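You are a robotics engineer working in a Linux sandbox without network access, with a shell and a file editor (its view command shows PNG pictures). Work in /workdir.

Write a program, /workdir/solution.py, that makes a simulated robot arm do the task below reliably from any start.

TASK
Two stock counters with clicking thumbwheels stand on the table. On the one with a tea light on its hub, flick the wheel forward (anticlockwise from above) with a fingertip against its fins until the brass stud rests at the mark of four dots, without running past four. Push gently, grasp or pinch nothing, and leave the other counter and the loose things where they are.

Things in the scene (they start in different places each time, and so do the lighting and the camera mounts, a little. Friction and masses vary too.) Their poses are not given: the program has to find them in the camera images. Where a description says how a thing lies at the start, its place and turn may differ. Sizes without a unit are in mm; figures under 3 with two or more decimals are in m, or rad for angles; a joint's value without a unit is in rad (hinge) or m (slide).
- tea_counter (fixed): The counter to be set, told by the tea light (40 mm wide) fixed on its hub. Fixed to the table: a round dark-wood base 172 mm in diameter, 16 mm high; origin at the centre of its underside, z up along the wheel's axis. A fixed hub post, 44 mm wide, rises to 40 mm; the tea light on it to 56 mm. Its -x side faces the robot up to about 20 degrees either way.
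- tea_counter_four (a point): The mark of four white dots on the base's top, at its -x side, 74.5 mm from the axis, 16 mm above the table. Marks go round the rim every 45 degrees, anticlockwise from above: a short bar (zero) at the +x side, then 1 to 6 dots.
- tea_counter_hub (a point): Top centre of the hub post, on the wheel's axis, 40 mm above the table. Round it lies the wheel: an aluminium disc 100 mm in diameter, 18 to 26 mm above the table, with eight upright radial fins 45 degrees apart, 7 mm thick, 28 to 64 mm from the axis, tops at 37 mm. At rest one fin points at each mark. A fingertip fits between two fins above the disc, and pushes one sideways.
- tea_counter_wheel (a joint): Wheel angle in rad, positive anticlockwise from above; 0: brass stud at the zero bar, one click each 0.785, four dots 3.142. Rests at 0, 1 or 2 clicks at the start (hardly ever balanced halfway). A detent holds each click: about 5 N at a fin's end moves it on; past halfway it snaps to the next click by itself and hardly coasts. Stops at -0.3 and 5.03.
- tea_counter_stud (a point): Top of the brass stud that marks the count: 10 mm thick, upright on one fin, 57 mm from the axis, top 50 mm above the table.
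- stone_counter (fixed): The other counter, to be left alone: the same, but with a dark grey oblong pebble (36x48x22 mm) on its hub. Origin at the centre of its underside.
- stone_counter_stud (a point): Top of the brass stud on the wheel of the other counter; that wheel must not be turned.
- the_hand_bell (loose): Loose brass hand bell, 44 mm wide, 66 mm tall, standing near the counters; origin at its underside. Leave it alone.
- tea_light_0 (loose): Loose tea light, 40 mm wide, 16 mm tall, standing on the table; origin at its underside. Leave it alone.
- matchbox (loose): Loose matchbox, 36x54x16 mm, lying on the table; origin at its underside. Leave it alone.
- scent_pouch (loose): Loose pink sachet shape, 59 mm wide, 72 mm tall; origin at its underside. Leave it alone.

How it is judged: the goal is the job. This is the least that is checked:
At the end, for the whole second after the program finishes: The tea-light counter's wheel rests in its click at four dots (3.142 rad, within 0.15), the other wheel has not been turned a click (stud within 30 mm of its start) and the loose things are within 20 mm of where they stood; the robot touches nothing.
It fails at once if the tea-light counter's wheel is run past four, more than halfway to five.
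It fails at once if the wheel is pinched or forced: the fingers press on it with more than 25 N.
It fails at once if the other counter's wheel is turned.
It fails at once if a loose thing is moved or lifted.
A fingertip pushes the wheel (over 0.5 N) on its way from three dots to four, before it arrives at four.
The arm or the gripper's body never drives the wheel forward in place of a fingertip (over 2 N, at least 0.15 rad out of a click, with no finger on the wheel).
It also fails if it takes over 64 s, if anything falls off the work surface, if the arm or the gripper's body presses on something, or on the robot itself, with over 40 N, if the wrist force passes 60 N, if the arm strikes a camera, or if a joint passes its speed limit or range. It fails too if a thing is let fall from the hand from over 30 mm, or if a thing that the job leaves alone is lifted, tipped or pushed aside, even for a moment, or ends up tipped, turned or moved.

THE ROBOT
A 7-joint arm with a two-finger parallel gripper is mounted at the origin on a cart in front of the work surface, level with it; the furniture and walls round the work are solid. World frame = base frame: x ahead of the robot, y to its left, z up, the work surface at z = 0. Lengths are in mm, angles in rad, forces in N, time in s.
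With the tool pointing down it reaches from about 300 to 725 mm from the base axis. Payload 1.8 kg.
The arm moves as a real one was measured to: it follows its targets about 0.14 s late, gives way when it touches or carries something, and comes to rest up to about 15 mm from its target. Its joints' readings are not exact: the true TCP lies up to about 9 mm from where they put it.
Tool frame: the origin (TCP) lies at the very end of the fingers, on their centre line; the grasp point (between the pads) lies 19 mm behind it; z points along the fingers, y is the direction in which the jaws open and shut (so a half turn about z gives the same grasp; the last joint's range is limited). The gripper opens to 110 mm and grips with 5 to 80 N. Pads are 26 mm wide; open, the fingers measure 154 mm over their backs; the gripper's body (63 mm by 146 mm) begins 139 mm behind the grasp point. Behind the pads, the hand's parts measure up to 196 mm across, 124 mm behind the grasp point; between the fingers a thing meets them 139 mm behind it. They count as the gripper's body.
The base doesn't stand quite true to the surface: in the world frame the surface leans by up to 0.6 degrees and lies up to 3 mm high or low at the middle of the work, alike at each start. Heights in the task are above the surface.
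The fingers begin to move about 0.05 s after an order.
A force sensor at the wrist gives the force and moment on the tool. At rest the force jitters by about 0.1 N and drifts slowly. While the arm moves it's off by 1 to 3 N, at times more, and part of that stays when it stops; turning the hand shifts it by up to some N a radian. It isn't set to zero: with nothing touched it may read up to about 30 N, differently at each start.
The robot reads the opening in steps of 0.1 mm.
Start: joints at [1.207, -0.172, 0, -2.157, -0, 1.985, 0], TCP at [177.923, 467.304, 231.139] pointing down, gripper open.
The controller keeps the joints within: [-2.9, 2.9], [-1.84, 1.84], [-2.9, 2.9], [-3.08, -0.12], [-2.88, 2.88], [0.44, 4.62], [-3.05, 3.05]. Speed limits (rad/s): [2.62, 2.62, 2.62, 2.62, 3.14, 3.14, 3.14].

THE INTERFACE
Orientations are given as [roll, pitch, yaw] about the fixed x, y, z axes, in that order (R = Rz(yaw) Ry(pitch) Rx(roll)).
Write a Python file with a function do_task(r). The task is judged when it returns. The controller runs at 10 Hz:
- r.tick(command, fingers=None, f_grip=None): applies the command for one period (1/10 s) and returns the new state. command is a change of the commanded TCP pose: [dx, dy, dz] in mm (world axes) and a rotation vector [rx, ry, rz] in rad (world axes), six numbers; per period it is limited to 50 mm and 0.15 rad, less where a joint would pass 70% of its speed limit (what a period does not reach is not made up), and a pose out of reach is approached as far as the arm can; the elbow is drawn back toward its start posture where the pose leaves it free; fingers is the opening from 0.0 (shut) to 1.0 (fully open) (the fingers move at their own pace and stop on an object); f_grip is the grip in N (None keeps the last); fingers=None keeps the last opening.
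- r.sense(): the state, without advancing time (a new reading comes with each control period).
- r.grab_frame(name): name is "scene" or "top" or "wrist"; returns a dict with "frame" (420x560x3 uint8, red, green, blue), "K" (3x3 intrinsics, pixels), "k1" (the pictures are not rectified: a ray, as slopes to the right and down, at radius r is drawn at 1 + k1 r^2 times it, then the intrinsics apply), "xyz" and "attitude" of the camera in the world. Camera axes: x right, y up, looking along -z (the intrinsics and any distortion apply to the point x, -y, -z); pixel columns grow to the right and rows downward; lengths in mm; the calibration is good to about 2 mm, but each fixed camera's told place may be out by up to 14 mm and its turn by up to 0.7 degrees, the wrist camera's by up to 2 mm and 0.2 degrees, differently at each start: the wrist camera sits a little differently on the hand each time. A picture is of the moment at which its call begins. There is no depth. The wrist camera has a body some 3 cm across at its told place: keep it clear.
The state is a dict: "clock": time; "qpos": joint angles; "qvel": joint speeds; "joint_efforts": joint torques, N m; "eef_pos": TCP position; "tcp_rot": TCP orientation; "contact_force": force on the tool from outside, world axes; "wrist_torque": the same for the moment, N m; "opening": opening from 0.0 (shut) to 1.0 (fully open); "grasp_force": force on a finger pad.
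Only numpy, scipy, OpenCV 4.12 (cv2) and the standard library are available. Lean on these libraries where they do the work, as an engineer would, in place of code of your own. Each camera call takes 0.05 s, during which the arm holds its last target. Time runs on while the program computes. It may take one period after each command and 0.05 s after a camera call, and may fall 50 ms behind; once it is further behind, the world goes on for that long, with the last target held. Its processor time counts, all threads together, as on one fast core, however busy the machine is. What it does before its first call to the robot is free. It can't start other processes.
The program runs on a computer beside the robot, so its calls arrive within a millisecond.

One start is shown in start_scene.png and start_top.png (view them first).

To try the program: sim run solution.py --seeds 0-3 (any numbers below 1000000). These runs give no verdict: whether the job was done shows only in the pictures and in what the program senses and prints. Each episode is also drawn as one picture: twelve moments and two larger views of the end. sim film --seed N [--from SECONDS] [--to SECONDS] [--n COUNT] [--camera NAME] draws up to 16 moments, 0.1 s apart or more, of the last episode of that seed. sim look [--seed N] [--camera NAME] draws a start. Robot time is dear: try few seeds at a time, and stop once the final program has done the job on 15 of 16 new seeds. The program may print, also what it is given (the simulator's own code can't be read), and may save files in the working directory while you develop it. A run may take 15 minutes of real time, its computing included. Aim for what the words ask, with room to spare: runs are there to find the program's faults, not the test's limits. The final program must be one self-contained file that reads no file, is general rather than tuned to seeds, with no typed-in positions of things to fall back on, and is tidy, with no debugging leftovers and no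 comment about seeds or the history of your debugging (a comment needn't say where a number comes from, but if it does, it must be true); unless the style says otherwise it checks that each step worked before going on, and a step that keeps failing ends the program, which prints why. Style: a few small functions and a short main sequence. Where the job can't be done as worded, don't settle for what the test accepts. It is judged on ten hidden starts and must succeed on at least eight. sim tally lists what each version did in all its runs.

View /workdir/start_scene.png

View /workdir/start_top.png

```bash
cd /workdir; ls -la; sim --help; sim run --help; sim look --help; nproc
```

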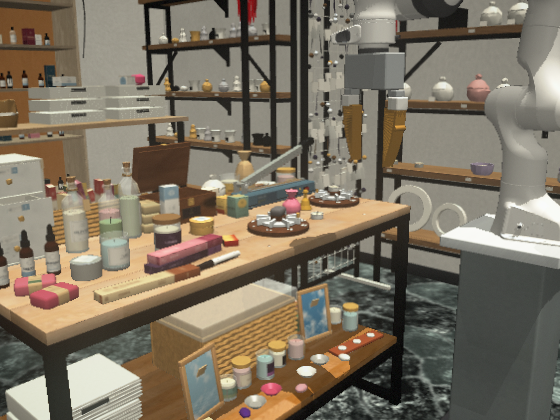

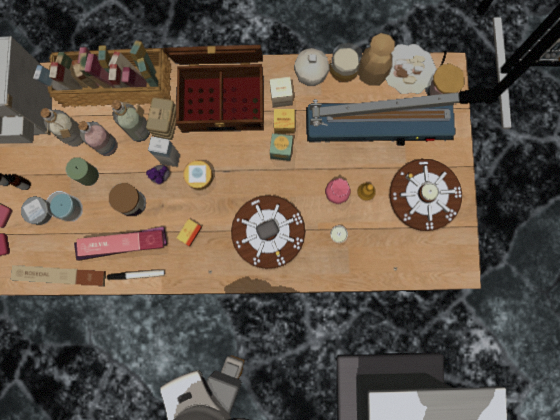

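```text
total 764
drwxr-xr-x  3 agent agent   4096 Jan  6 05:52 .
drwxr-xr-x 23 root  root    4096 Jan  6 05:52 ..
drwxr-xr-x  2 agent agent   4096 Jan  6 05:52 pics
-rw-r--r--  1 agent agent 365059 Jan  1  1970 start_scene.png
-rw-r--r--  1 agent agent 400830 Jan  1  1970 start_top.png
usage: sim [-h] {run,look,film,tally} ...

positional arguments:
  {run,look,film,tally}

options:
  -h, --help            show this help message and exit
usage: sim run [-h] [--seeds SEEDS] [--film] program

positional arguments:
  program

options:
  -h, --help     show this help message and exit
  --seeds SEEDS
  --film
usage: sim look [-h] [--seed SEED] [--camera CAMERA]

options:
  -h, --help       show this help message and exit
  --seed SEED
  --camera CAMERA
4
```

```bash
cd /workdir; for s in 1 2 3 4 5 6; do sim look --seed $s --camera top; done; sim look --seed 1 --camera wrist; ls pics; python3 -c "import cv2,scipy;print(cv2.__version__,scipy.__version__)"
```

```text
picture: /workdir/pics/look_1.png
picture: /workdir/pics/look_2.png
picture: /workdir/pics/look_3.png
picture: /workdir/pics/look_4.png
picture: /workdir/pics/look_5.png
picture: /workdir/pics/look_6.png
picture: /workdir/pics/look_7.png
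look_1.png
look_2.png
look_3.png
look_4.png
look_5.png
look_6.png
look_7.png
4.12.0 1.16.1
```

```bash
cd /workdir; python3 -c "
import cv2,numpy as np
im=[cv2.imread(f'pics/look_{i}.png') for i in range(1,8)]
print([i.shape for i in im])
cv2.imwrite('m.png',np.vstack([np.hstack(im[0:3]),np.hstack(im[3:6])]))"
```

View /workdir/m.png

View /workdir/pics/look_7.png

```text
[(420, 560, 3), (420, 560, 3), (420, 560, 3), (420, 560, 3), (420, 560, 3), (420, 560, 3), (420, 560, 3)]
```

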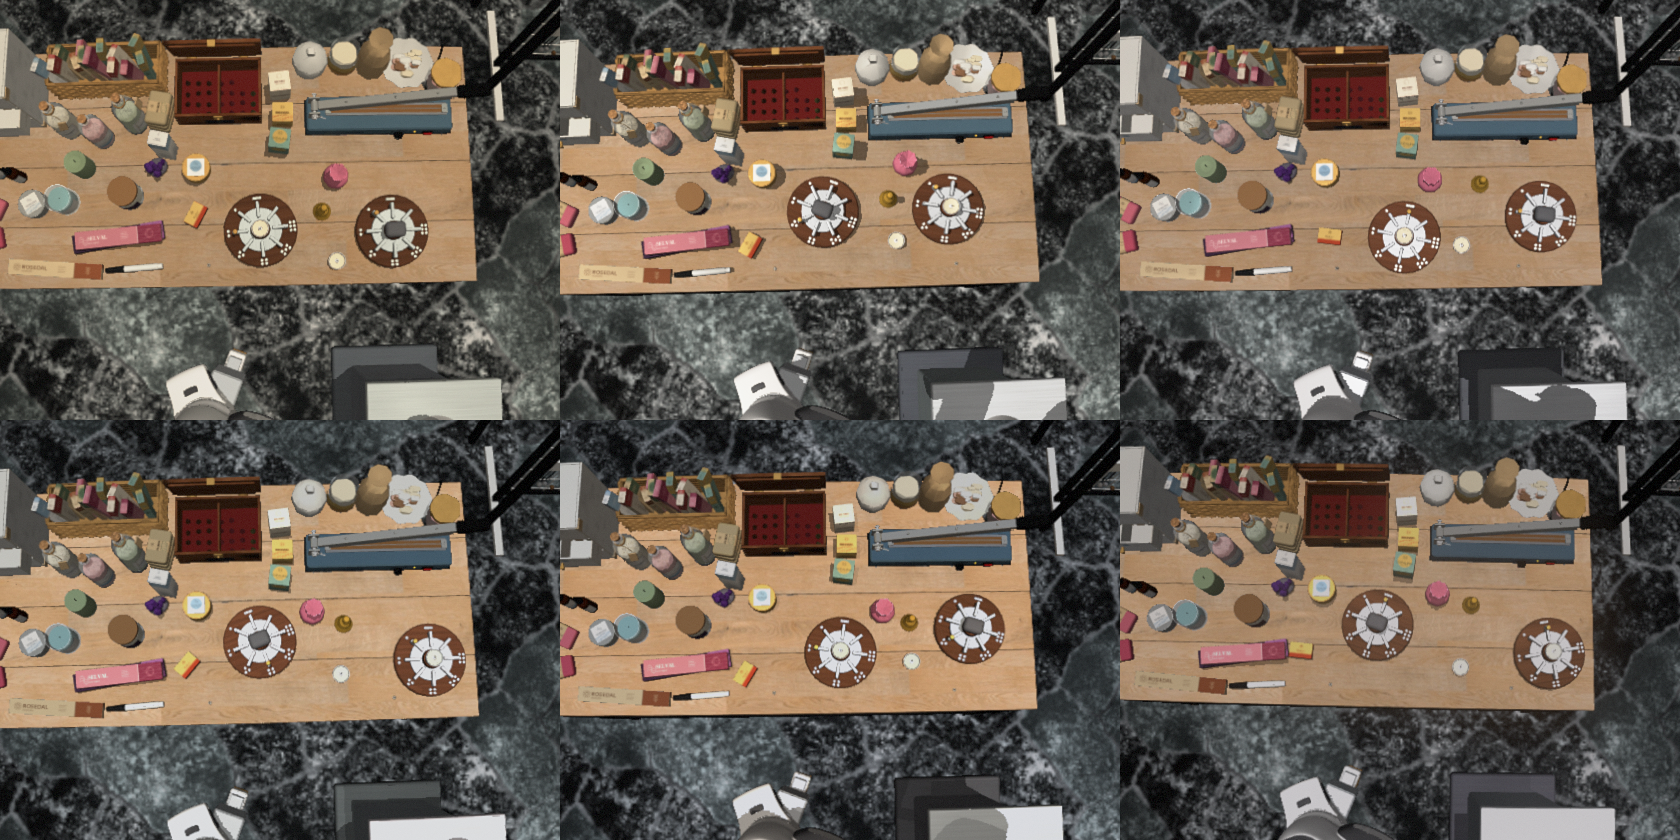

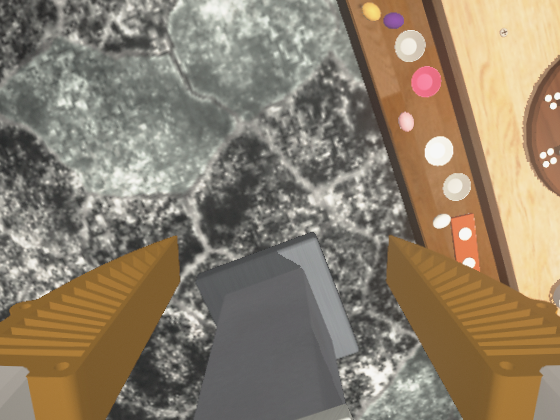

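```bash
cd /workdir; mkdir -p d; cat > p0.py <<'E'
import numpy as np, pickle
def do_task(r):
    np.set_printoptions(precision=4,suppress=True)
    s=r.sense(); print(s)
    out={}
    for n in ('top','scene','wrist'):
        f=r.grab_frame(n); out[n]=f
        print(n,{k:v for k,v in f.items() if k!='frame'})
    for i in range(15):
        s=r.tick([0]*6,fingers=0.0,f_grip=20)
        print(s['clock'],s['opening'],s['grasp_force'],s['contact_force'])
    out['shut']=r.grab_frame('wrist'); out['s']=s
    pickle.dump(out,open('d/p0.pkl','wb'))
E
sim run p0.py --seeds 1; python3 -c "
import pickle,cv2
o=pickle.load(open('d/p0.pkl','rb'));cv2.imwrite('m.png',cv2.resize(o['shut']['frame'][...,::-1],None,fx=2,fy=2))"
```

View /workdir/m.png

```text
seed 1: ran (3.0 s)
  peaks (forces smoothed over 0.04 s; joint_speed as a share of its limit): {'wrist_N': 0.06, 'joint_speed': 0.0}
  printed:
    {'clock': 0.0, 'qpos': array([ 1.207 , -0.1709, -0.0011, -2.1562,  0.    ,  1.9852, -0.    ]), 'qvel': array([-0.0032, -0.0003,  0.0039,  0.0036,  0.0024,  0.0028,  0.0016]), 'joint_efforts': array([ -0.143 , -27.1072,  -0.2634,  25.0896,   0.7164,   2.6309,
            -0.0383]), 'eef_pos': array([178.4984, 467.3054, 231.0048]), 'tcp_rot': array([-3.1414,  0.0001,  1.2059]), 'contact_force': array([ 0.667 , -4.3988, -1.9764]), 'wrist_torque': array([-0.0469,  0.0108, -0.0518]), 'grasp_force': 0.0, 'opening': 1.0004343891402716}
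    top {'K': array([[583.9421,   0.    , 279.5192],
           [  0.    , 583.9421, 219.9499],
           [  0.    ,   0.    ,   1.    ]]), 'k1': -0.11038494289204302, 'xyz': array([ 383.839 ,  367.4342, 1355.9915]), 'attitude': array([ 0.1011,  0.0038, -1.5897])}
    scene {'K': array([[550.3859,   0.    , 276.8989],
           [  0.    , 550.3859, 204.2511],
           [  0.    ,   0.    ,   1.    ]]), 'k1': -0.047346738778028113, 'xyz': array([-441.6812, 1503.0333,  392.9579]), 'attitude': array([ 1.3428,  0.0031, -2.4104])}
    wrist {'K': array([[444.0156,   0.    , 281.5632],
           [  0.    , 444.0156, 209.3857],
           [  0.    ,   0.    ,   1.    ]]), 'k1': -0.06594442826820385, 'xyz': array([206.8281, 543.1117, 451.5079]), 'attitude': array([-0.2472,  0.0008, -0.3645])}
    0.25 0.9175022624434389 0.0 [ 0.649  -4.388  -2.1683]
    0.35 0.5878733031674208 0.0 [ 0.6242 -4.2709 -1.7035]
    0.45 0.21415384615384617 0.0 [ 0.6612 -4.4159 -1.703 ]
    0.55 0.026244343891402712 0.0 [ 0.639  -4.4122 -1.6551]
    0.65 0.004199095022624434 0.0 [ 0.7042 -4.3428 -1.98  ]
    0.75 0.004199095022624434 0.0 [ 0.6633 -4.1433 -2.0917]
    0.85 0.004199095022624434 0.0 [ 0.6278 -4.3691 -1.7746]
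    0.95 0.004199095022624434 0.0 [ 0.7383 -4.5055 -1.9393]
    1.05 0.004199095022624434 0.0 [ 0.7327 -4.4862 -1.9875]
    1.15 0.004199095022624434 0.0 [ 0.6827 -4.307  -1.9189]
    1.25 0.004199095022624434 0.0 [ 0.7473 -4.5708 -1.8264]
    1.35 0.004199095022624434 0.0 [ 0.7182 -4.5583 -1.9619]
    1.45 0.004199095022624434 0.0 [ 0.7298 -4.3357 -2.0601]
    1.55 0.004199095022624434 0.0 [ 0.8425 -4.4905 -1.8569]
    1.65 0.004199095022624434 0.0 [ 0.6612 -4.2967 -1.8675]
seed 1 drawn, picture: /workdir/pics/film_1_1.png
1 run
```

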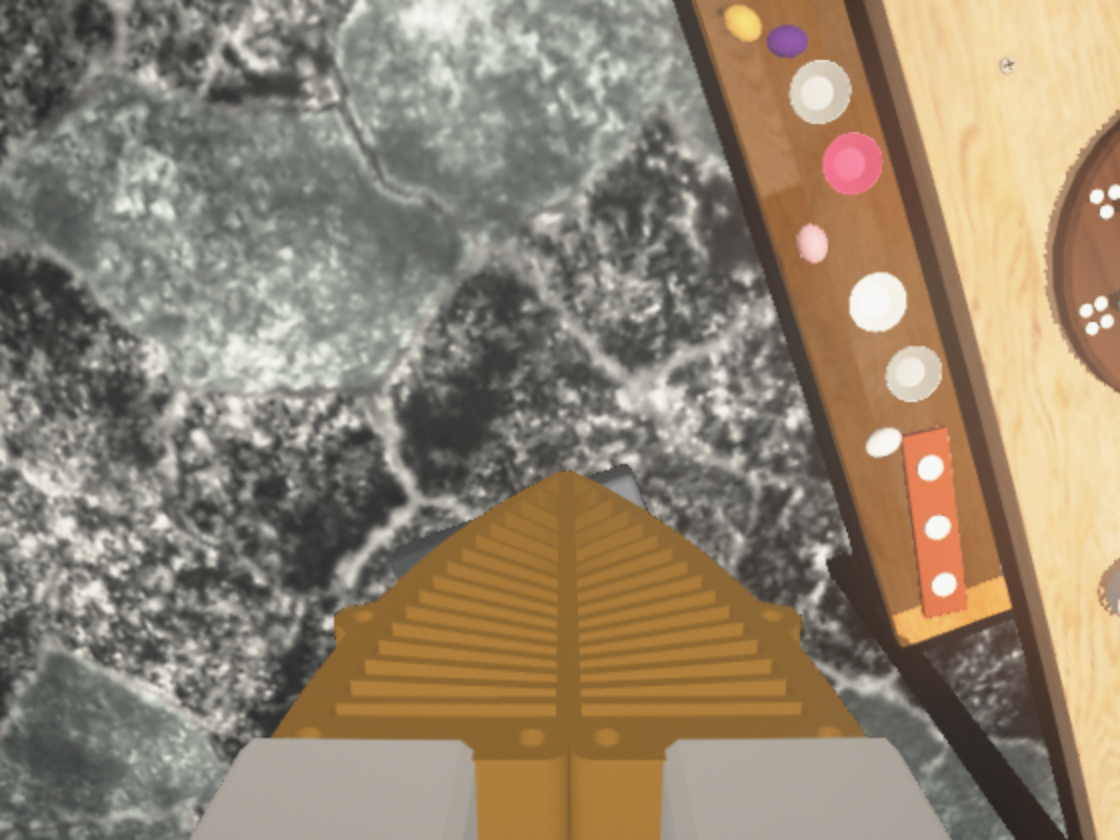

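```bash
cd /workdir; cat > common.py <<'E'
import cv2, numpy as np
from scipy.spatial.transform import Rotation as Rot
def project(shot, pts):
    p = (np.asarray(pts, float) - shot["xyz"]) @ Rot.from_euler("xyz", shot["attitude"]).as_matrix()
    s = np.stack([p[..., 0], -p[..., 1]], -1) / -p[..., 2:]
    s = s * (1 + shot["k1"] * (s ** 2).sum(-1, keepdims=True))
    K = np.asarray(shot["K"])
    return s * [K[0, 0], K[1, 1]] + K[:2, 2]
def sample(shot, pts):
    uv = project(shot, pts).astype(np.float32)
    return cv2.remap(shot["frame"], uv[..., 0], uv[..., 1], cv2.INTER_LINEAR).astype(np.float32)
def find_counters(shot):
    step=2.
    xs,ys=np.arange(200,860,step),np.arange(-300,760,step)
    X,Y=np.meshgrid(xs,ys,indexing='ij')
    plan=sample(shot,np.dstack([X,Y,np.full_like(X,20)]))
    g=np.arange(-100,101,step); rad=np.hypot(*np.meshgrid(g,g))
    t=np.zeros(rad.shape+(3,),np.float32); t[:]=(200,150,110); t[rad<86]=(80,45,35); t[rad<52]=(200,200,205)
    mask=((rad>28)&(rad<100)).astype(np.float32)
    sc=cv2.matchTemplate(plan,t,cv2.TM_CCOEFF_NORMED,mask=mask)
    sc=np.nan_to_num(sc,nan=0,posinf=0,neginf=0)
    out=[]
    for _ in range(3):
        i,j=np.unravel_index(sc.argmax(),sc.shape)
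        c=np.array([xs[i+50],ys[j+50]])
        gg=np.linspace(-10,10,7); a,b=np.meshgrid(gg,gg)
        hub=np.median(sample(shot,np.dstack([a+c[0],b+c[1],a*0+56])).reshape(-1,3),0)
        out.append((c,float(sc[i,j]),hub))
        cv2.circle(sc,(int(j),int(i)),60,0,-1)
    return out
E
cat > p1.py <<'E'
import pickle,time
exec(open('/workdir/common.py').read())
def do_task(r):
    np.set_printoptions(precision=2,suppress=True,linewidth=200)
    top=r.grab_frame('top'); t=time.process_time()
    cs=find_counters(top); print(cs,time.process_time()-t)
    c=max(cs[:2],key=lambda c:c[2].sum())[0]
    s=r.sense(); cmd=s['eef_pos'].copy(); R=Rot.from_euler('xyz',s['tcp_rot'])
    shots=[];log=[]
    def go(p,yaw,T):
        nonlocal cmd,R
        R1=Rot.from_euler('xyz',[np.pi,0,yaw]); rv=(R1*R.inv()).as_rotvec(); d=p-cmd
        n=int(T*10); u=np.linspace(0,1,n+1); u=u*u*(3-2*u)
        for du in list(np.diff(u))+[0]*10:
            s=r.tick(np.r_[d*du,rv*du],fingers=0,f_grip=20); cmd=cmd+d*du
            log.append((cmd.copy(),s))
        R=R1
        f=r.grab_frame('wrist'); shots.append((f,s))
        Rt=Rot.from_euler('xyz',s['tcp_rot'])
        print('err',s['eef_pos']-p,np.degrees((Rt*R1.inv()).as_rotvec()),'cam',Rt.inv().apply(f['xyz']-s['eef_pos']),np.degrees((Rt.inv()*Rot.from_euler('xyz',f['attitude'])).as_euler('xyz')),s['contact_force'])
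    for a,z,T in ((45,160,2.5),(45,100,1),(22,80,1),(67,80,1)):
        a=np.radians(a)
        go(np.r_[c-55*np.array([np.cos(a),np.sin(a)]),z],a,T)
    pickle.dump((top,shots,log),open('d/p1_%d.pkl'%int(c[1]),'wb'))
E
sim run p1.py --seeds 1-2; ls d;  python3 -c "
import pickle,cv2,glob,numpy as np
rows=[]
for f in sorted(glob.glob('d/p1_*')):
    top,shots,log=pickle.load(open(f,'rb')); rows.append(np.hstack([s[0]['frame'][...,::-1] for s in shots[:3]]))
cv2.imwrite('m.png',np.vstack(rows))"
```

View /workdir/m.png

```text
seed 1: ran (11.05 s)
  peaks (forces smoothed over 0.04 s; joint_speed as a share of its limit): {'wrist_N': 0.58, 'joint_speed': 0.39}
  printed:
    [(array([498., 416.]), 0.7890266180038452, array([234., 221., 180.], dtype=float32)), (array([490., 112.]), 0.7609763741493225, array([96., 93., 89.], dtype=float32)), (array([748., 360.]), 0.2892153263092041, array([202., 148.,  81.], dtype=float32))] 0.154294319
    err [-3.41 -5.33 -2.4 ] [-0.7  -0.29 -0.25] cam [  80.91   -0.63 -220.51] [165.84  -0.04  89.98] [ 0.54 -4.23 -1.99]
    err [ 0.34 -1.28 -1.25] [-0.73  0.02 -0.17] cam [  80.91   -0.63 -220.5 ] [165.84  -0.04  89.98] [ 0.36 -4.33 -1.74]
    err [ 1.72 -3.08  0.33] [-0.56  0.09  0.98] cam [  80.91   -0.64 -220.51] [165.84  -0.04  89.98] [ 0.2  -4.69 -1.83]
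    err [-5.05 -0.06  0.23] [ 0.09  0.55 -0.96] cam [  80.91   -0.63 -220.5 ] [165.84  -0.04  89.98] [ 0.66 -4.36 -1.87]
seed 2: ran (11.05 s)
  peaks (forces smoothed over 0.04 s; joint_speed as a share of its limit): {'wrist_N': 0.99, 'joint_speed': 0.39}
  printed:
    [(array([570., 106.]), 0.7528973817825317, array([239., 230., 199.], dtype=float32)), (array([574., 406.]), 0.7041121125221252, array([103., 101., 100.], dtype=float32)), (array([308., 268.]), 0.2995622754096985, array([118., 119., 116.], dtype=float32))] 0.139948725
    err [-5.42 -2.27 -1.92] [-0.85 -0.03 -0.21] cam [  80.91   -0.64 -220.5 ] [165.84  -0.04  89.98] [-0.03 -2.01 -6.45]
    err [-0.89 -1.39 -0.7 ] [-0.92  0.37 -0.31] cam [  80.92   -0.64 -220.5 ] [165.84  -0.04  89.98] [-0.22 -1.65 -6.4 ]
    err [-0.58 -1.5   1.19] [-0.58  0.34  1.21] cam [  80.91   -0.64 -220.5 ] [165.84  -0.04  89.98] [-0.49 -2.03 -6.48]
    err [-4.15  0.38 -1.36] [-0.39 -0.32 -0.55] cam [  80.91   -0.63 -220.51] [165.84  -0.04  89.98] [-0.22 -1.89 -6.39]
seed 1 drawn, picture: /workdir/pics/film_3_1.png
seed 2 drawn, picture: /workdir/pics/film_3_2.png
2 run
p0.pkl
p1_106.pkl
p1_416.pkl
```

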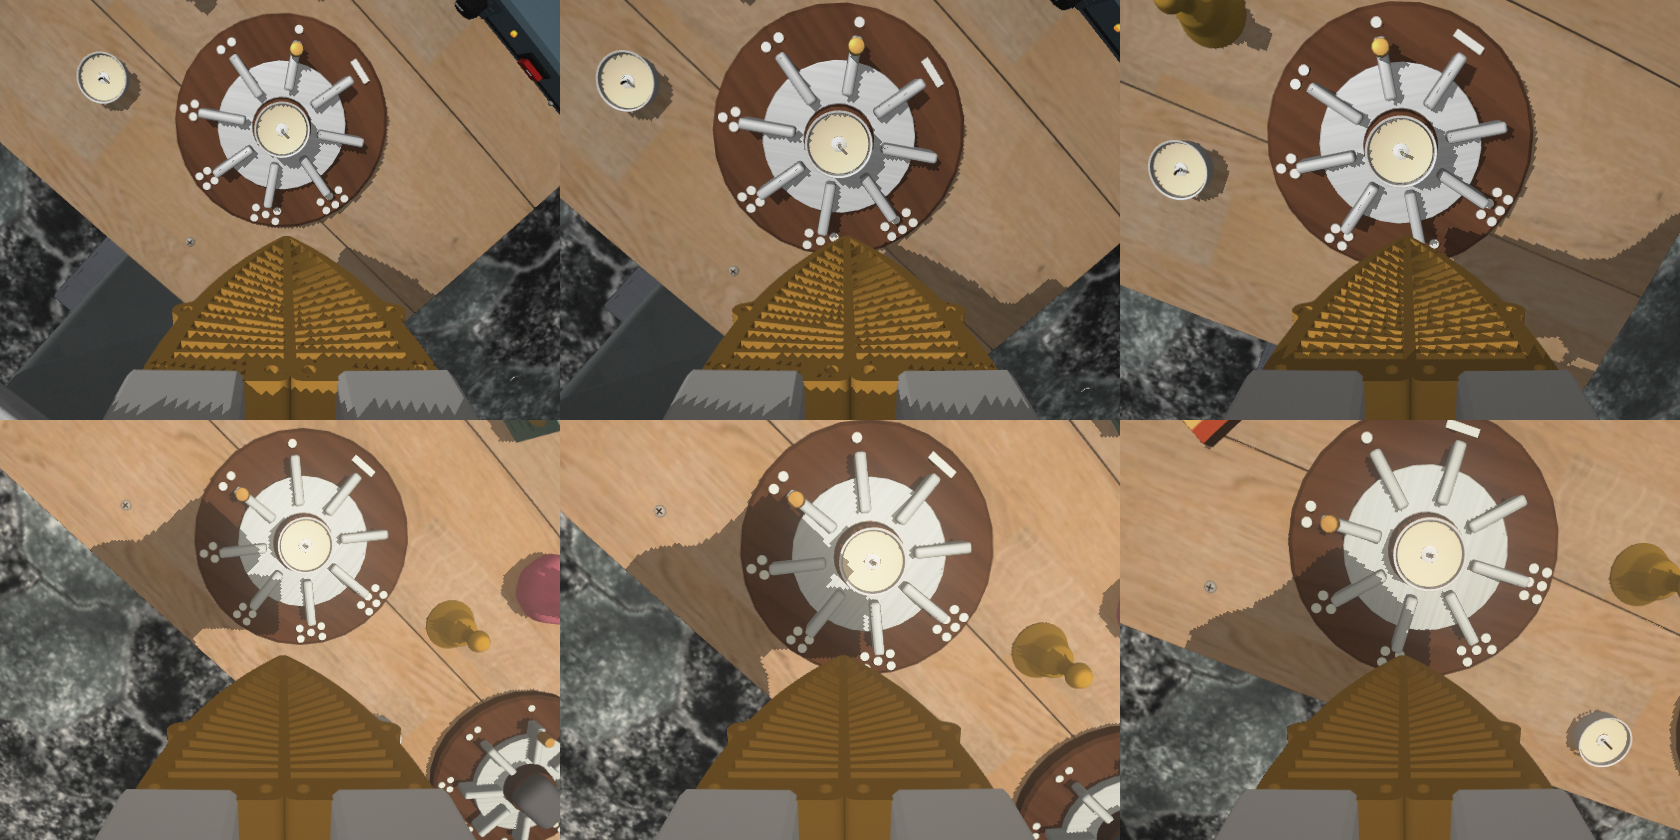

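```bash
cd /workdir; cat > a1.py <<'E'
from common import *
import pickle,glob
np.set_printoptions(precision=1,suppress=True,linewidth=200)
rows=[]
for f in sorted(glob.glob('d/p1_*')):
    top,shots,log=pickle.load(open(f,'rb'))
    c=max(find_counters(top)[:2],key=lambda c:c[2].sum())[0]
    g=np.arange(-100,100,.25);X,Y=np.meshgrid(g,-g)
    im=sample(shots[0][0],np.dstack([X+c[0],Y+c[1],X*0+16]))
    w=im.min(-1)/(im.max(-1)+1)
    rows.append(np.hstack([im[...,::-1],np.dstack([w*255]*3)]))
cv2.imwrite('m.png',np.vstack(rows))
for c,s in log[:56]: print(c,s['eef_pos']-c,s['contact_force'])
E
python3 a1.py
```

View /workdir/m.png

View /workdir/pics/film_3_1.png

```text
[179.8 466.9 230.7] [-1.2  0.4  0.3] [ 0.6 -4.2 -1.8]
[183.6 465.7 229.7] [-4.4  1.4  1.3] [ 0.6 -4.1 -2.4]
[189.6 463.7 228.2] [-8.5  2.6  2.7] [ 0.  -4.1 -1.4]
[197.7 461.1 226.1] [-12.9   3.5   4.2] [-0.3 -4.1 -1.5]
[207.7 457.9 223.6] [-16.8   4.1   5.4] [ 0.5 -3.  -1. ]
[219.2 454.2 220.7] [-19.7   4.8   6.2] [ 0.3 -4.1 -2.9]
[232.2 450.1 217.4] [-21.8   5.5   6.6] [ 0.6 -3.6 -3.6]
[246.3 445.5 213.8] [-23.4   6.2   6.9] [-0.4 -4.7 -2.2]
[261.4 440.7 210. ] [-24.8   6.5   6.9] [ 0.7 -4.2 -1.9]
[277.3 435.6 206. ] [-26.1   6.5   6.6] [-0.7 -4.5 -0.6]
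[293.7 430.3 201.9] [-27.4   6.1   6. ] [-1.  -5.  -3.3]
[310.4 424.9 197.6] [-28.7   5.1   5.1] [ 0.5 -4.2 -1.7]
[327.2 419.5 193.4] [-29.8   3.9   4.2] [ 0.3 -4.5 -1.4]
[343.9 414.1 189.1] [-30.3   2.8   3.9] [ 2.  -3.4 -2.7]
[360.3 408.9 185. ] [-30.1   2.1   4.1] [ 0.3 -3.8 -1.7]
[376.2 403.8 181. ] [-29.1   1.5   4.2] [-0.4 -2.6 -2.3]
[391.3 398.9 177.2] [-27.7   0.7   4.2] [-0.  -3.9 -2.5]
[405.4 394.4 173.6] [-25.9  -0.3   3.8] [ 1.2 -3.8  0.7]
[418.4 390.2 170.3] [-23.8  -1.5   3.4] [ 1.9 -3.6 -2.6]
[429.9 386.5 167.4] [-21.4  -2.8   2.8] [ 0.3 -4.1 -1.6]
[439.9 383.3 164.9] [-18.9  -3.9   2.1] [ 0.9 -3.1 -2.4]
[448.  380.7 162.8] [-16.4  -4.7   1.4] [ 1.9 -4.2 -2.5]
[454.  378.7 161.3] [-13.6  -5.5   0.5] [ 0.7 -4.1 -1.5]
[457.8 377.5 160.3] [-10.3  -6.3  -0.4] [ 0.6 -5.2 -1.7]
[459.1 377.1 160. ] [-6.3 -7.4 -1.4] [ 0.6 -4.3 -2.5]
[459.1 377.1 160. ] [-3.2 -8.2 -2.2] [ 0.8 -4.3 -1.5]
[459.1 377.1 160. ] [-2.2 -7.9 -2.5] [ 0.6 -4.6 -1.8]
[459.1 377.1 160. ] [-2.4 -7.1 -2.3] [ 0.7 -4.4 -1.8]
[459.1 377.1 160. ] [-2.8 -6.4 -2.2] [ 0.  -4.4 -2. ]
[459.1 377.1 160. ] [-3.  -5.9 -2.2] [ 0.3 -4.6 -2. ]
[459.1 377.1 160. ] [-3.1 -5.7 -2.3] [ 0.5 -4.4 -1.7]
[459.1 377.1 160. ] [-3.2 -5.7 -2.3] [ 0.6 -4.3 -2. ]
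[459.1 377.1 160. ] [-3.2 -5.6 -2.3] [ 0.2 -4.8 -1.8]
[459.1 377.1 160. ] [-3.3 -5.5 -2.4] [ 0.3 -4.2 -1.8]
[459.1 377.1 160. ] [-3.4 -5.3 -2.4] [ 0.5 -4.2 -2. ]
[459.1 377.1 158.3] [-3.5 -5.2 -0.8] [ 0.5 -4.5 -2.1]
[459.1 377.1 153.8] [-3.7 -5.1  3.5] [ 0.7 -4.5 -1.7]
[459.1 377.1 147. ] [-3.3 -4.6  8.5] [-0.3 -4.4 -1.6]
[459.1 377.1 138.9] [-2.  -3.7 12.7] [ 0.  -4.3 -1.8]
[459.1 377.1 130. ] [-0.4 -2.6 14.9] [ 0.1 -4.3 -1.6]
[459.1 377.1 121.1] [ 0.6 -2.  14.8] [ 0.3 -4.9 -1.5]
[459.1 377.1 113. ] [ 1.  -1.9 12.9] [ 1.3 -4.3 -2.1]
[459.1 377.1 106.2] [ 1.1 -2.1 10. ] [ 0.2 -4.1 -0.9]
[459.1 377.1 101.7] [ 1.  -2.3  6.6] [ 0.6 -3.9 -1.4]
[459.1 377.1 100. ] [ 0.9 -2.4  2.5] [ 1.1 -4.7 -1.8]
[459.1 377.1 100. ] [ 0.8 -2.4 -0.5] [ 0.6 -4.9 -2.6]
[459.1 377.1 100. ] [ 0.8 -2.3 -1.1] [ 0.5 -4.2 -1.6]
[459.1 377.1 100. ] [ 0.9 -2.1 -1.1] [ 0.4 -4.4 -1.6]
[459.1 377.1 100. ] [ 0.8 -1.9 -1.1] [ 0.3 -4.7 -1.6]
[459.1 377.1 100. ] [ 0.7 -1.8 -1.1] [ 0.5 -4.2 -2. ]
[459.1 377.1 100. ] [ 0.7 -1.7 -1.2] [ 0.5 -4.4 -1.8]
[459.1 377.1 100. ] [ 0.6 -1.6 -1.2] [ 0.5 -4.6 -1.7]
[459.1 377.1 100. ] [ 0.5 -1.5 -1.2] [ 0.4 -4.6 -1.7]
[459.1 377.1 100. ] [ 0.4 -1.4 -1.2] [ 0.5 -4.6 -1.7]
[459.1 377.1 100. ] [ 0.3 -1.3 -1.2] [ 0.4 -4.3 -1.7]
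[458.8 377.6  99.4] [ 0.6 -1.7 -0.7] [ 0.5 -4.2 -1.8]
[ WARN:0@1.101] global loadsave.cpp:1063 imwrite_ Unsupported depth image for selected encoder is fallbacked to CV_8U.
```

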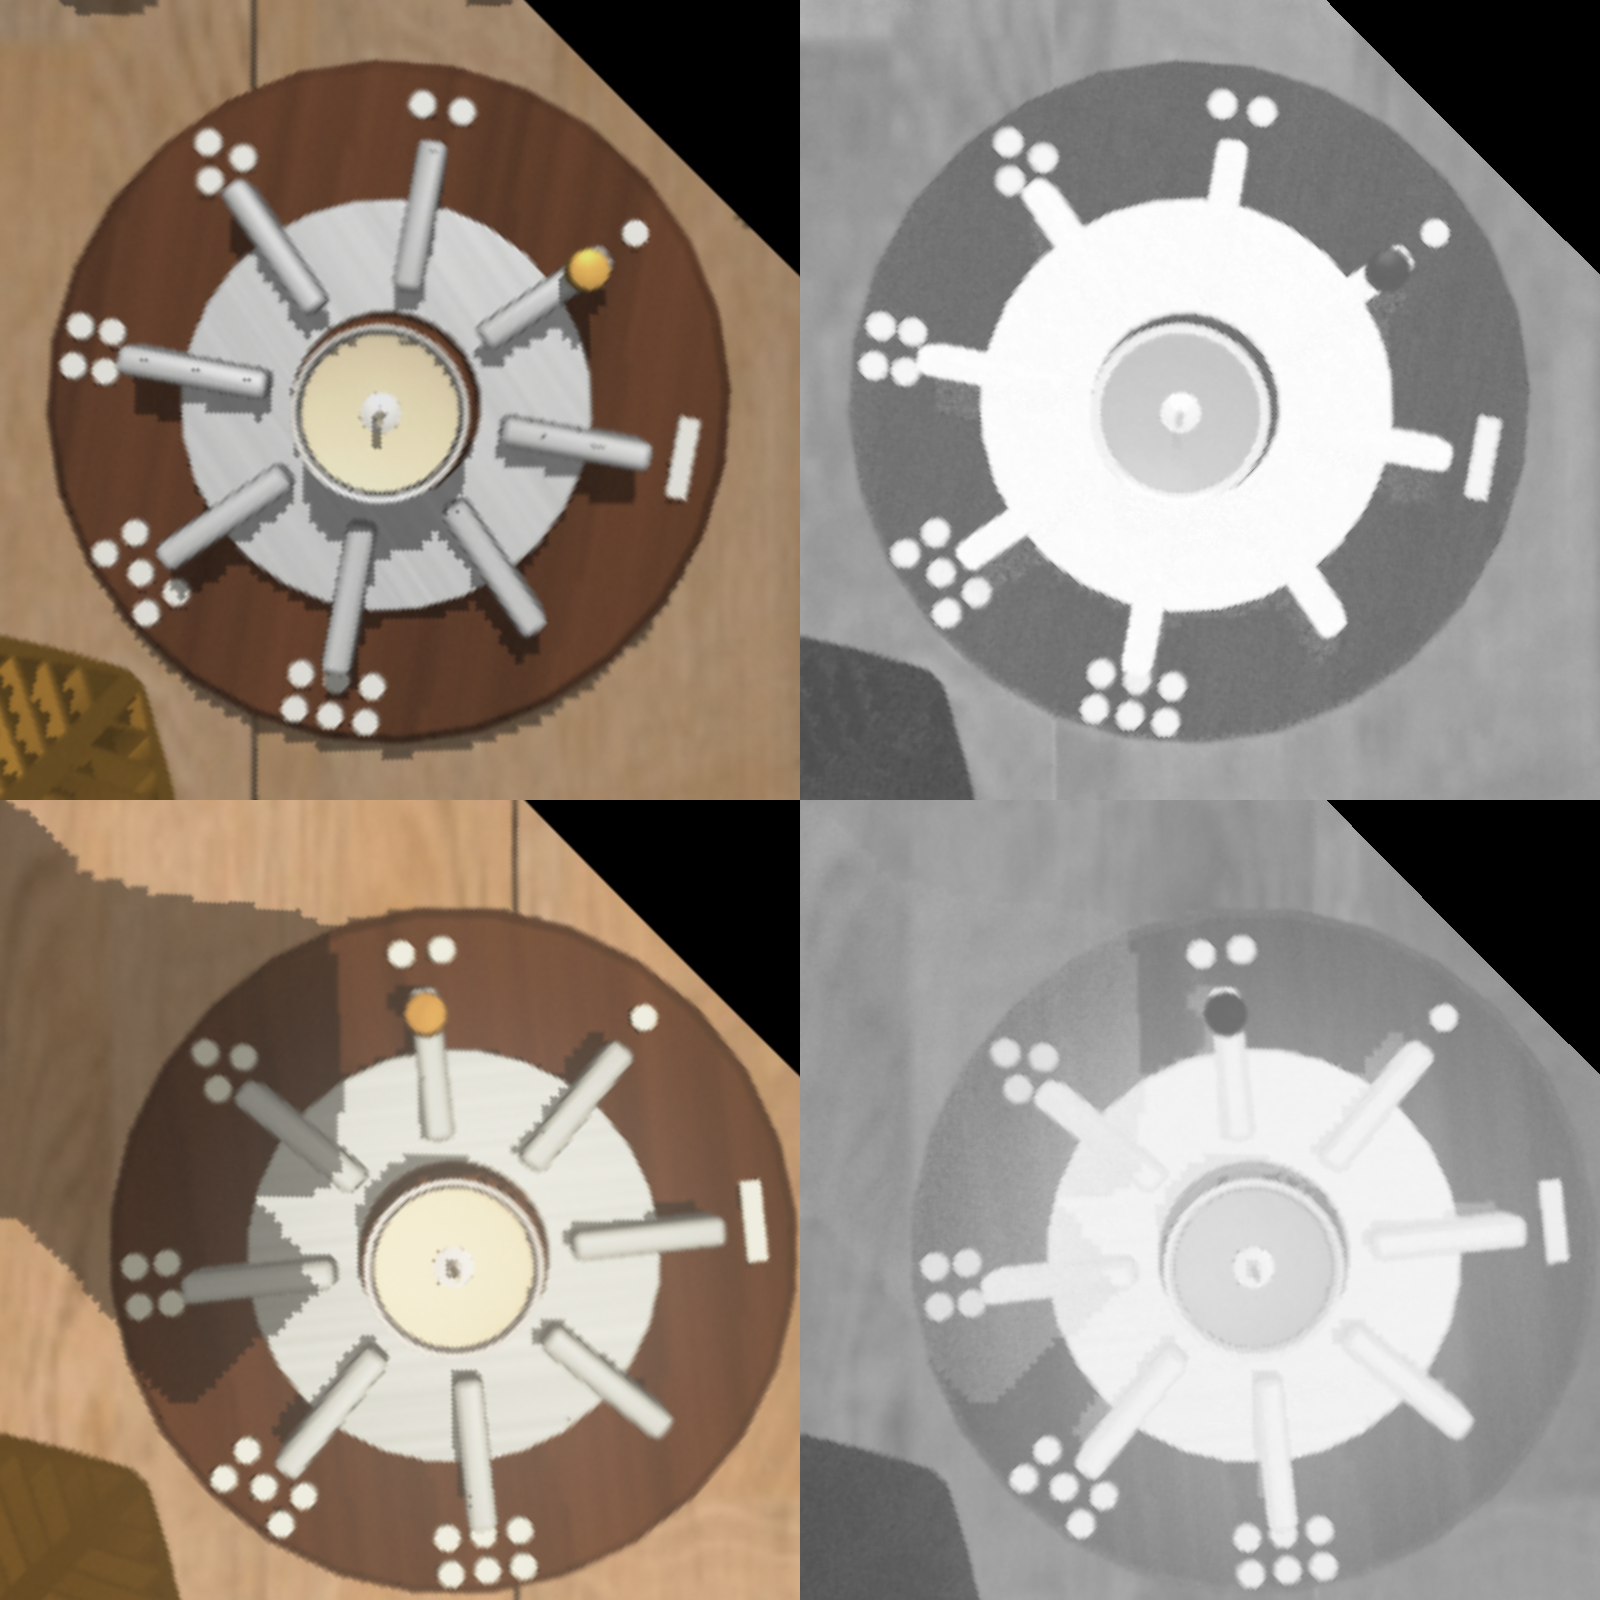

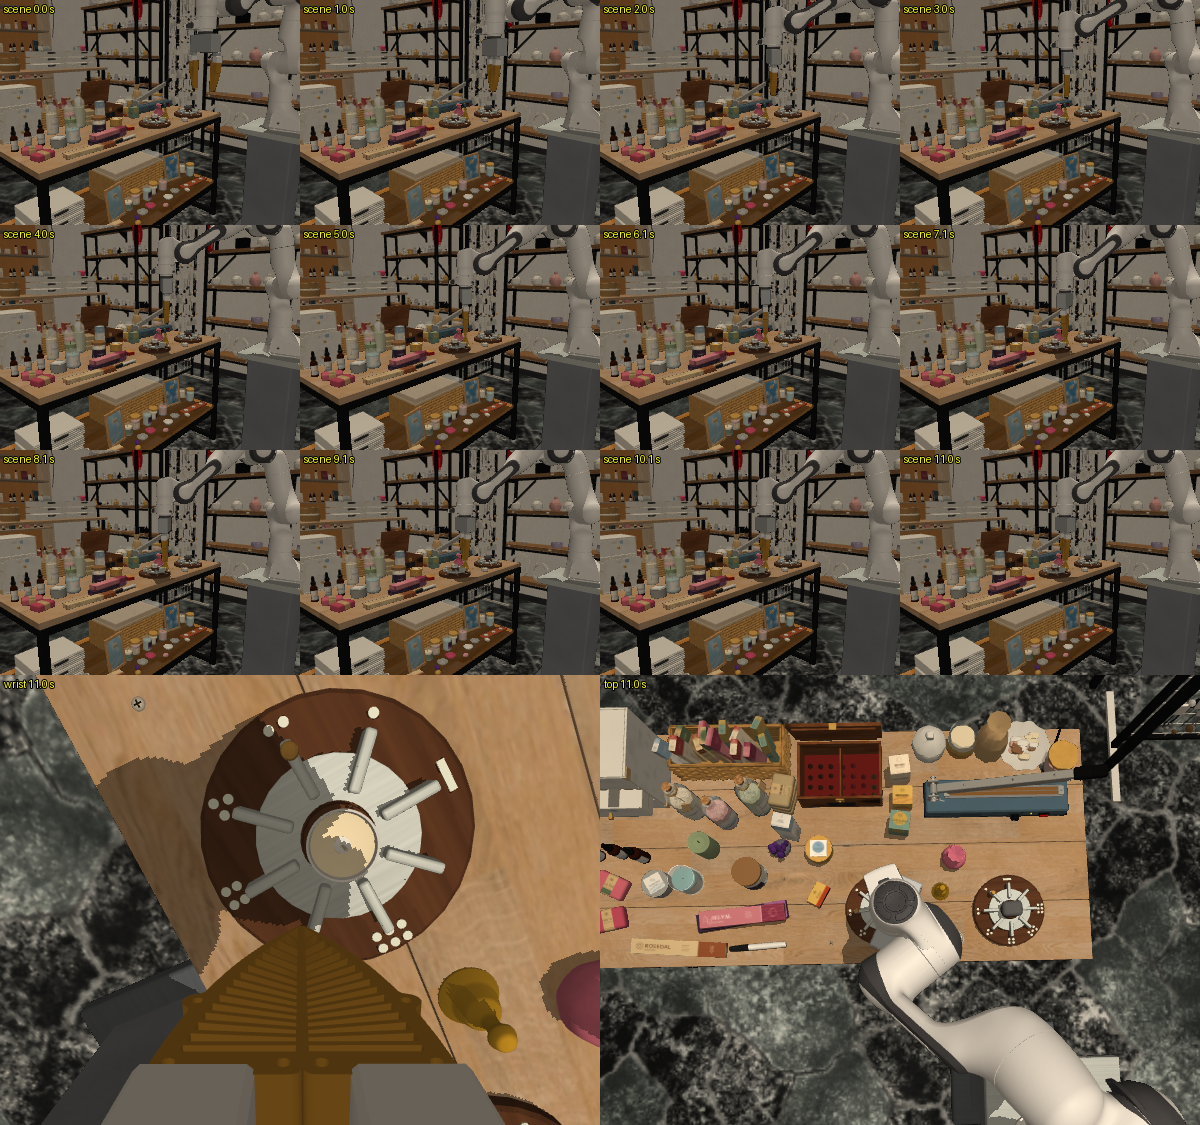

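```bash
cd /workdir; cat > a2.py <<'E'
from common import *
import pickle,glob
from scipy import ndimage as ni, optimize
np.set_printoptions(precision=2,suppress=True,linewidth=200)
for f,c0,yaw0 in (('d/p1_106.pkl',(-2.5,0),-9),('d/p1_416.pkl',(13.5,-12.5),4.5)):
    top,shots,log=pickle.load(open(f,'rb'))
    c=max(find_counters(top)[:2],key=lambda c:c[2].sum())[0]+c0
    g=np.arange(-100,100,.25);X,Y=np.meshgrid(g,g,indexing='ij')
    im=sample(shots[0][0],np.dstack([X+c[0],Y+c[1],X*0+16]))
    w=im.min(-1)/(im.max(-1)+1)
    k=np.arange(-4.5,4.6,.25); t=ni.gaussian_filter((np.hypot(*np.meshgrid(k,k))<3.5).astype(np.float32),2)
    sc=cv2.matchTemplate(w,t,cv2.TM_CCOEFF_NORMED)
    ij=np.argwhere((sc==ni.maximum_filter(sc,21))&(sc>.6)); p=g[ij+18]
    o=[]
    for q,(i,j) in zip(p,ij):
        if 65<np.hypot(*q)<85:
            n=round((np.degrees(np.arctan2(q[1],q[0]))-yaw0)/45)%8; a=np.radians(n*45+yaw0)
            o.append((n,q@[np.cos(a),np.sin(a)],q@[-np.sin(a),np.cos(a)],sc[i,j]))
    print(np.array(sorted(o)))
E
python3 a2.py
```

```text
[[  0.    74.48  -9.97   0.77]
 [  0.    74.49  -3.64   0.63]
 [  0.    74.51   4.21   0.76]
 [  1.    74.09  -2.23   0.99]
 [  2.    74.18  -6.48   0.98]
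 [  2.    74.34   3.67   0.98]
 [  3.    70.75  -5.98   0.98]
 [  3.    71.09   4.28   0.86]
 [  3.    78.93  -1.1    0.98]
 [  4.    71.34  -6.17   0.88]
 [  4.    71.51   3.99   0.79]
 [  4.    79.44  -6.15   0.96]
 [  4.    79.64   3.76   0.97]
 [  5.    66.57  -1.09   0.67]
 [  5.    70.97 -10.77   0.97]
 [  5.    71.29   7.53   0.96]
 [  5.    75.99  -1.75   0.97]
 [  5.    80.13 -10.93   0.97]
 [  5.    80.65   7.23   0.96]
 [  6.    70.89 -11.3    0.99]
 [  6.    70.96  -2.18   0.68]
 [  6.    71.32   6.74   0.99]
 [  6.    80.05 -11.62   0.97]
 [  6.    80.13  -2.5    0.98]
 [  6.    80.49   6.42   0.98]
 [  7.    65.27  -4.16   0.64]]
[[ 0.   75.14  8.38  0.78]
 [ 0.   75.29 -5.67  0.76]
 [ 1.   74.98  1.9   0.99]
 [ 2.   74.81  7.4   0.99]
 [ 2.   75.27 -2.66  0.99]
 [ 3.   71.19  7.87  0.95]
 [ 3.   71.45 -2.43  0.98]
 [ 3.   79.48  2.79  0.98]
 [ 4.   71.57  7.66  0.75]
 [ 4.   71.76 -2.64  0.96]
 [ 4.   79.61  7.78  0.98]
 [ 4.   80.07 -2.29  0.98]
 [ 5.   66.77  3.43  0.67]
 [ 5.   71.12 11.43  0.96]
 [ 5.   71.63 -6.88  0.98]
 [ 5.   76.07  2.17  0.97]
 [ 5.   80.18 11.6   0.97]
 [ 5.   80.88 -6.54  0.97]
 [ 6.   66.59  1.78  0.61]
 [ 6.   71.06 10.71  0.99]
 [ 6.   71.1   1.68  0.73]
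 [ 6.   71.39 -7.37  0.99]
 [ 6.   80.11 11.    0.99]
 [ 6.   80.4   1.95  0.99]
 [ 6.   80.69 -7.1   0.99]
 [ 7.   66.33  0.1   0.67]]
```

```bash
cd /workdir; cat > solution.py <<'E'
"""Click the tea-light counter's wheel forward to four dots with the shut fingertips.

The top camera finds the counter and the wrist camera measures it and reads the
count. The wheel is moved one click at a time and read again after each click.
Lengths are in mm, angles in rad, forces in N.
"""
from collections import namedtuple

import cv2
import numpy as np
from scipy import ndimage, optimize
from scipy.spatial.transform import Rotation

# The counter.
CLICK = np.pi / 4
GOAL = 4
IN_CLICK = 0.12
BASE_RADIUS, BASE_TOP = 86, 16
DISC_RADIUS, DISC_TOP = 50, 26
STUD_RADIUS, STUD_TOP = 57, 50
HUB_ORNAMENT_TOP = 56
DOT_RADIUS = 3.5
MARKS = {  # count: (radial, tangential) place of each dot
    1: [(74.5, 0)],
    2: [(74.5, -5), (74.5, 5)],
    3: [(70.5, -5), (70.5, 5), (78.5, 0)],
    4: [(70.5, -5), (70.5, 5), (78.5, -5), (78.5, 5)],
    5: [(70, -9), (70, 9), (74.5, 0), (79, -9), (79, 9)],
    6: [(70, -9), (70, 0), (70, 9), (79, -9), (79, 0), (79, 9)],
}
DOTS = np.array([Rotation.from_euler("z", count * CLICK).apply([*dot, BASE_TOP])
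                 for count, dots in MARKS.items() for dot in dots])

# The stroke: from the gap before mark five to the gap after it, where the stud never is.
STROKE_FROM, STROKE_TO = 4.5 * CLICK, 5.5 * CLICK
TIP_RADIUS = 56
SURVEY_Z, LOOK_Z, HOVER_Z, PUSH_Z = 170, 125, 55, 30.5
LANDING_FORCE, PUSH_FORCE = 7, 18
MAX_MISSES = 3
LAST_STROKE_START = 52  # s

Counter = namedtuple("Counter", "origin yaw")


class Failure(Exception):
    """A step did not work; the message says why."""


def ring(radius, angle, z):
    """Points at the given radius, angle(s) and height about the z axis."""
    return np.stack(np.broadcast_arrays(radius * np.cos(angle), radius * np.sin(angle), z), -1)


def project(shot, points):
    """Pixel places of world points in a camera's picture."""
    p = (points - np.asarray(shot["xyz"])) @ Rotation.from_euler("xyz", shot["attitude"]).as_matrix()
    slopes = p[..., :2] * [1, -1] / -p[..., 2:]
    slopes *= 1 + shot["k1"] * (slopes ** 2).sum(-1, keepdims=True)
    K = np.asarray(shot["K"])
    return slopes * np.diag(K)[:2] + K[:2, 2]


def colours(shot, points):
    """The picture's colours at a two-dimensional array of world points."""
    pixels = project(shot, points).astype(np.float32)
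    return cv2.remap(shot["frame"], pixels, None, cv2.INTER_LINEAR).astype(np.float32)


def grid(centre, half, step):
    """A level square of points about a centre."""
    offsets = np.arange(-half, half + step / 2, step)
    x, y = np.meshgrid(offsets, offsets, indexing="ij")
    return np.dstack([x, y, np.zeros_like(x)]) + centre


def radii(half, step):
    return np.linalg.norm(grid(np.zeros(3), half, step), axis=-1)


def matches(picture, template, points, least, mask=None):
    """Those of a grid's points at which the template fits the picture, best first."""
    score = cv2.matchTemplate(picture, template, cv2.TM_CCOEFF_NORMED, mask=mask)
    score = np.nan_to_num(score, posinf=0, neginf=0)
    size = len(template)
    rows, cols = np.nonzero((score > least) & (score == ndimage.maximum_filter(score, size)))
    order = np.argsort(-score[rows, cols])
    return points[rows[order] + size // 2, cols[order] + size // 2]


def find_bases(shot, centre, half, step):
    """Origins of the counters in a square of the table: a pale disc in a dark ring."""
    radius = radii(100, step)
    template = np.full(radius.shape + (3,), (200, 150, 110), np.float32)
    template[radius < BASE_RADIUS] = (80, 45, 35)
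    template[radius < DISC_RADIUS] = (200, 200, 205)
    mask = ((radius > 28) & (radius < 100)).astype(np.float32)
    points = grid(centre + [0, 0, BASE_TOP], half, step)
    return matches(colours(shot, points), template, points, 0.45, mask) - [0, 0, BASE_TOP]


def find_tea_counter(r):
    """Rough origin of the counter with the pale, warm-coloured thing on its hub."""
    shot = r.grab_frame("top")
    bases = find_bases(shot, np.array([450.0, 250.0, 0.0]), 480, 3)[:2]
    if len(bases) < 2:
        raise Failure("the top camera does not show two counters")
    hubs = [np.median(colours(shot, grid(base + [0, 0, HUB_ORNAMENT_TOP], 10, 2)), axis=(0, 1))
            for base in bases]
    reds = [hub[0] for hub in hubs]
    if max(reds) < 1.2 * min(reds):
        raise Failure("cannot tell the tea light from the pebble")
    return bases[np.argmax(reds)]


def dots_of(counter):
    return Rotation.from_euler("z", counter.yaw).apply(DOTS) + counter.origin


def measure_counter(shot, near):
    """Fit the counter's origin and turn to the white dots in a wrist picture."""
    bases = find_bases(shot, near, 136, 2)
    if not len(bases):
        raise Failure("the wrist camera does not show the counter")
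    origin = bases[0]
    points = grid(origin + [0, 0, BASE_TOP], 95, 0.5)
    rgb = colours(shot, points)
    whiteness = rgb.min(-1) / (rgb.max(-1) + 1)  # much the same in light and in shadow
    dot = ndimage.gaussian_filter((radii(4.5, 0.5) < DOT_RADIUS).astype(np.float32), 1)
    seen = matches(whiteness, dot, points, 0.85)
    seen = seen[np.linalg.norm((seen - origin)[:, :2], axis=1) > 62]
    if len(seen) < 8:
        raise Failure("too few of the counter's dots show")
    pixels = project(shot, seen)

    def misfit(pose):
        """Pixel offset of each dot seen from the nearest dot of a counter at this pose."""
        offsets = pixels[:, None] - project(shot, dots_of(Counter(pose[:3], pose[3])))
        return offsets[np.arange(len(pixels)), (offsets ** 2).sum(-1).argmin(1)]

    guesses = [np.r_[origin, yaw] for yaw in np.radians(np.arange(-180, 180, 2))]
    guesses.sort(key=lambda pose: np.linalg.norm(misfit(pose), axis=1).clip(max=20).sum())
    fit = min((optimize.least_squares(lambda pose: misfit(pose).ravel(), guess, loss="cauchy",
                                      x_scale=[1, 1, 3, 0.015]) for guess in guesses[:4]),
              key=lambda fit: fit.cost)
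    if (np.linalg.norm(misfit(fit.x), axis=1) < 1.5).sum() < max(8, 0.7 * len(seen)):
        raise Failure("the dots seen do not fit the counter's marks")
    return Counter(fit.x[:3], fit.x[3])


def read_wheel(shot, counter):
    """The wheel's angle: where brass shows on the circle that the stud's top travels."""
    angles = np.radians(np.arange(-20, 290, 0.5))
    patch = grid(np.zeros(3), 3, 1)[radii(3, 1) <= 3]
    centres = counter.origin + ring(STUD_RADIUS, counter.yaw + angles, STUD_TOP)
    rgb = colours(shot, centres[:, None] + patch).mean(1)
    brass = ndimage.gaussian_filter1d((rgb[:, 1] - rgb[:, 2]) / (rgb[:, 1] + 1), 3)
    angle = angles[brass.argmax()]
    if brass.max() < brass[abs(angles - angle) > 0.25].max() + 0.08:
        raise Failure("the brass stud does not stand out")
    return angle


class Arm:
    """Leads the shut, downward hand through poses [x, y, z, yaw], trimming out the arm's sag."""

    def __init__(self, r):
        self.r = r
        state = r.sense()
        self.pose = np.r_[state["eef_pos"], state["tcp_rot"][2]]
        self.sent = self.pose.copy()
        self.earlier = [self.pose, self.pose]
        self.trim = np.zeros(4)

    def step(self, pose):
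        """Spend one period heading for a pose."""
        change = pose + self.trim - self.sent
        state = self.r.tick([*change[:3], 0, 0, change[3]], fingers=0.0, f_grip=20)
        self.sent += change
        due = 0.8 * self.earlier[0] + 0.2 * self.earlier[1]  # the arm follows late
        self.trim[:3] = np.clip(self.trim[:3] + 0.25 * (due[:3] - state["eef_pos"]), -15, 15)
        self.pose, self.earlier = pose, [self.earlier[1], pose]
        return state

    def follow(self, path, seconds, max_force=PUSH_FORCE):
        """Ease along path(0..1) and wait for the arm to catch up; stop if it meets too much force."""
        at_rest = np.array(self.r.sense()["contact_force"])
        count = int(np.ceil(seconds * 10))
        for i in range(1, count + 16):
            state = self.step(path(0.5 - 0.5 * np.cos(np.pi * min(i / count, 1))))
            force = np.linalg.norm(state["contact_force"] - at_rest)
            if force > max_force:
                self.pose = np.r_[state["eef_pos"], self.pose[3]]
                raise Failure(f"the hand met {force:.0f} N")
            error = np.linalg.norm(state["eef_pos"] - self.pose[:3])
            if i >= count + 2 and error < 1.2:
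                return
        if error > 4:
            raise Failure(f"the hand stopped {error:.0f} mm from its target")

    def move(self, goal, speed=130, max_force=PUSH_FORCE):
        start, change = self.pose, goal - self.pose
        seconds = max(np.linalg.norm(change[:3]) / speed, abs(change[3]) / 0.8, 0.3)
        self.follow(lambda u: start + u * change, seconds, max_force)

    def rise(self, z):
        self.move(np.r_[self.pose[:2], max(z, self.pose[2]), self.pose[3]], max_force=np.inf)


def tip_pose(counter, angle, z):
    """Fingertip on the fins' circle, flat side to the fins, camera towards the hub."""
    heading = counter.yaw + angle
    return np.r_[counter.origin + ring(TIP_RADIUS, heading, z), heading - np.pi]


def look(r, arm, counter, z):
    """Measure the counter and its wheel from above, shifting the view if that fails."""
    for turn, higher in ((0, 0), (0.4, 30), (-0.4, 60)):
        arm.move(tip_pose(counter, STROKE_FROM + turn, z + higher))
        shot = r.grab_frame("wrist")
        try:
            measured = measure_counter(shot, counter.origin)
            return measured, read_wheel(shot, measured)
        except Failure as why:
            print(f"Poor view: {why}")
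    raise Failure("the counter could not be read from three viewpoints")


def clicks(wheel):
    """Whole clicks that the wheel has completed."""
    return int((wheel + IN_CLICK) // CLICK)


def flick(arm, counter, wheel):
    """Dip the fingertip between two fins, push the wheel on by one click, and lift it out."""
    start = STROKE_FROM + wheel - clicks(wheel) * CLICK
    try:
        arm.move(tip_pose(counter, start, HOVER_Z))
        arm.move(tip_pose(counter, start, PUSH_Z), speed=25, max_force=LANDING_FORCE)
        arm.follow(lambda u: tip_pose(counter, start + u * (STROKE_TO - start), PUSH_Z), 2.0)
    except Failure as why:
        print(f"Stroke broken off: {why}")
    arm.rise(counter.origin[2] + LOOK_Z - 30)


def set_counter(r, arm):
    counter = Counter(find_tea_counter(r), 0.0)
    counter, _ = look(r, arm, counter, SURVEY_Z)
    counter, wheel = look(r, arm, counter, LOOK_Z)
    misses = 0
    while clicks(wheel) < GOAL:
        if misses == MAX_MISSES:
            raise Failure(f"{misses} strokes did not move the wheel on")
        if r.sense()["clock"] > LAST_STROKE_START:
            raise Failure(f"out of time at {clicks(wheel)} dots")
        before = clicks(wheel)
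        flick(arm, counter, wheel)
        counter, wheel = look(r, arm, counter, LOOK_Z)
        misses += clicks(wheel) <= before
        print(f"Wheel moved from {before} to {clicks(wheel)} ({wheel:.2f} rad)")
    if abs(wheel - GOAL * CLICK) > IN_CLICK:
        raise Failure(f"the wheel rests past four dots, at {wheel:.2f} rad")


def do_task(r):
    try:
        set_counter(r, Arm(r))
        print("Done: the stud rests at four dots.")
    except Failure as why:
        print(f"Gave up: {why}")
E
cat > a3.py <<'E'
from solution import *
import pickle,glob,time
np.set_printoptions(precision=2,suppress=True,linewidth=200)
for f in sorted(glob.glob('d/p1_*')):
    top,shots,log=pickle.load(open(f,'rb'))
    class R: grab_frame=lambda s,n:top
    t=time.process_time();c=find_tea_counter(R());print(c,time.process_time()-t)
    for sh,s in shots:
        t=time.process_time()
        try:
            m=measure_counter(sh,c); print(m.origin,np.degrees(m.yaw),np.degrees(read_wheel(sh,m)),time.process_time()-t)
        except Failure as e: print(e)
E
python3 a3.py
```

```text
[573. 109.   0.] 0.09459808799999991
[566.9  105.51   2.15] -10.424300635875108 45.0 0.12561906700000014
[566.68 105.26   2.02] -10.495067121584837 45.0 0.13475106700000006
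the brass stud does not stand out
the brass stud does not stand out
[501. 418.   0.] 0.06727102100000004
[511.29 403.36   4.75] 6.110153586462032 90.0 0.13631453500000013
[511.2  403.13   4.51] 6.119088275010862 90.0 0.12137917600000003
the dots seen do not fit the counter's marks
the brass stud does not stand out
```

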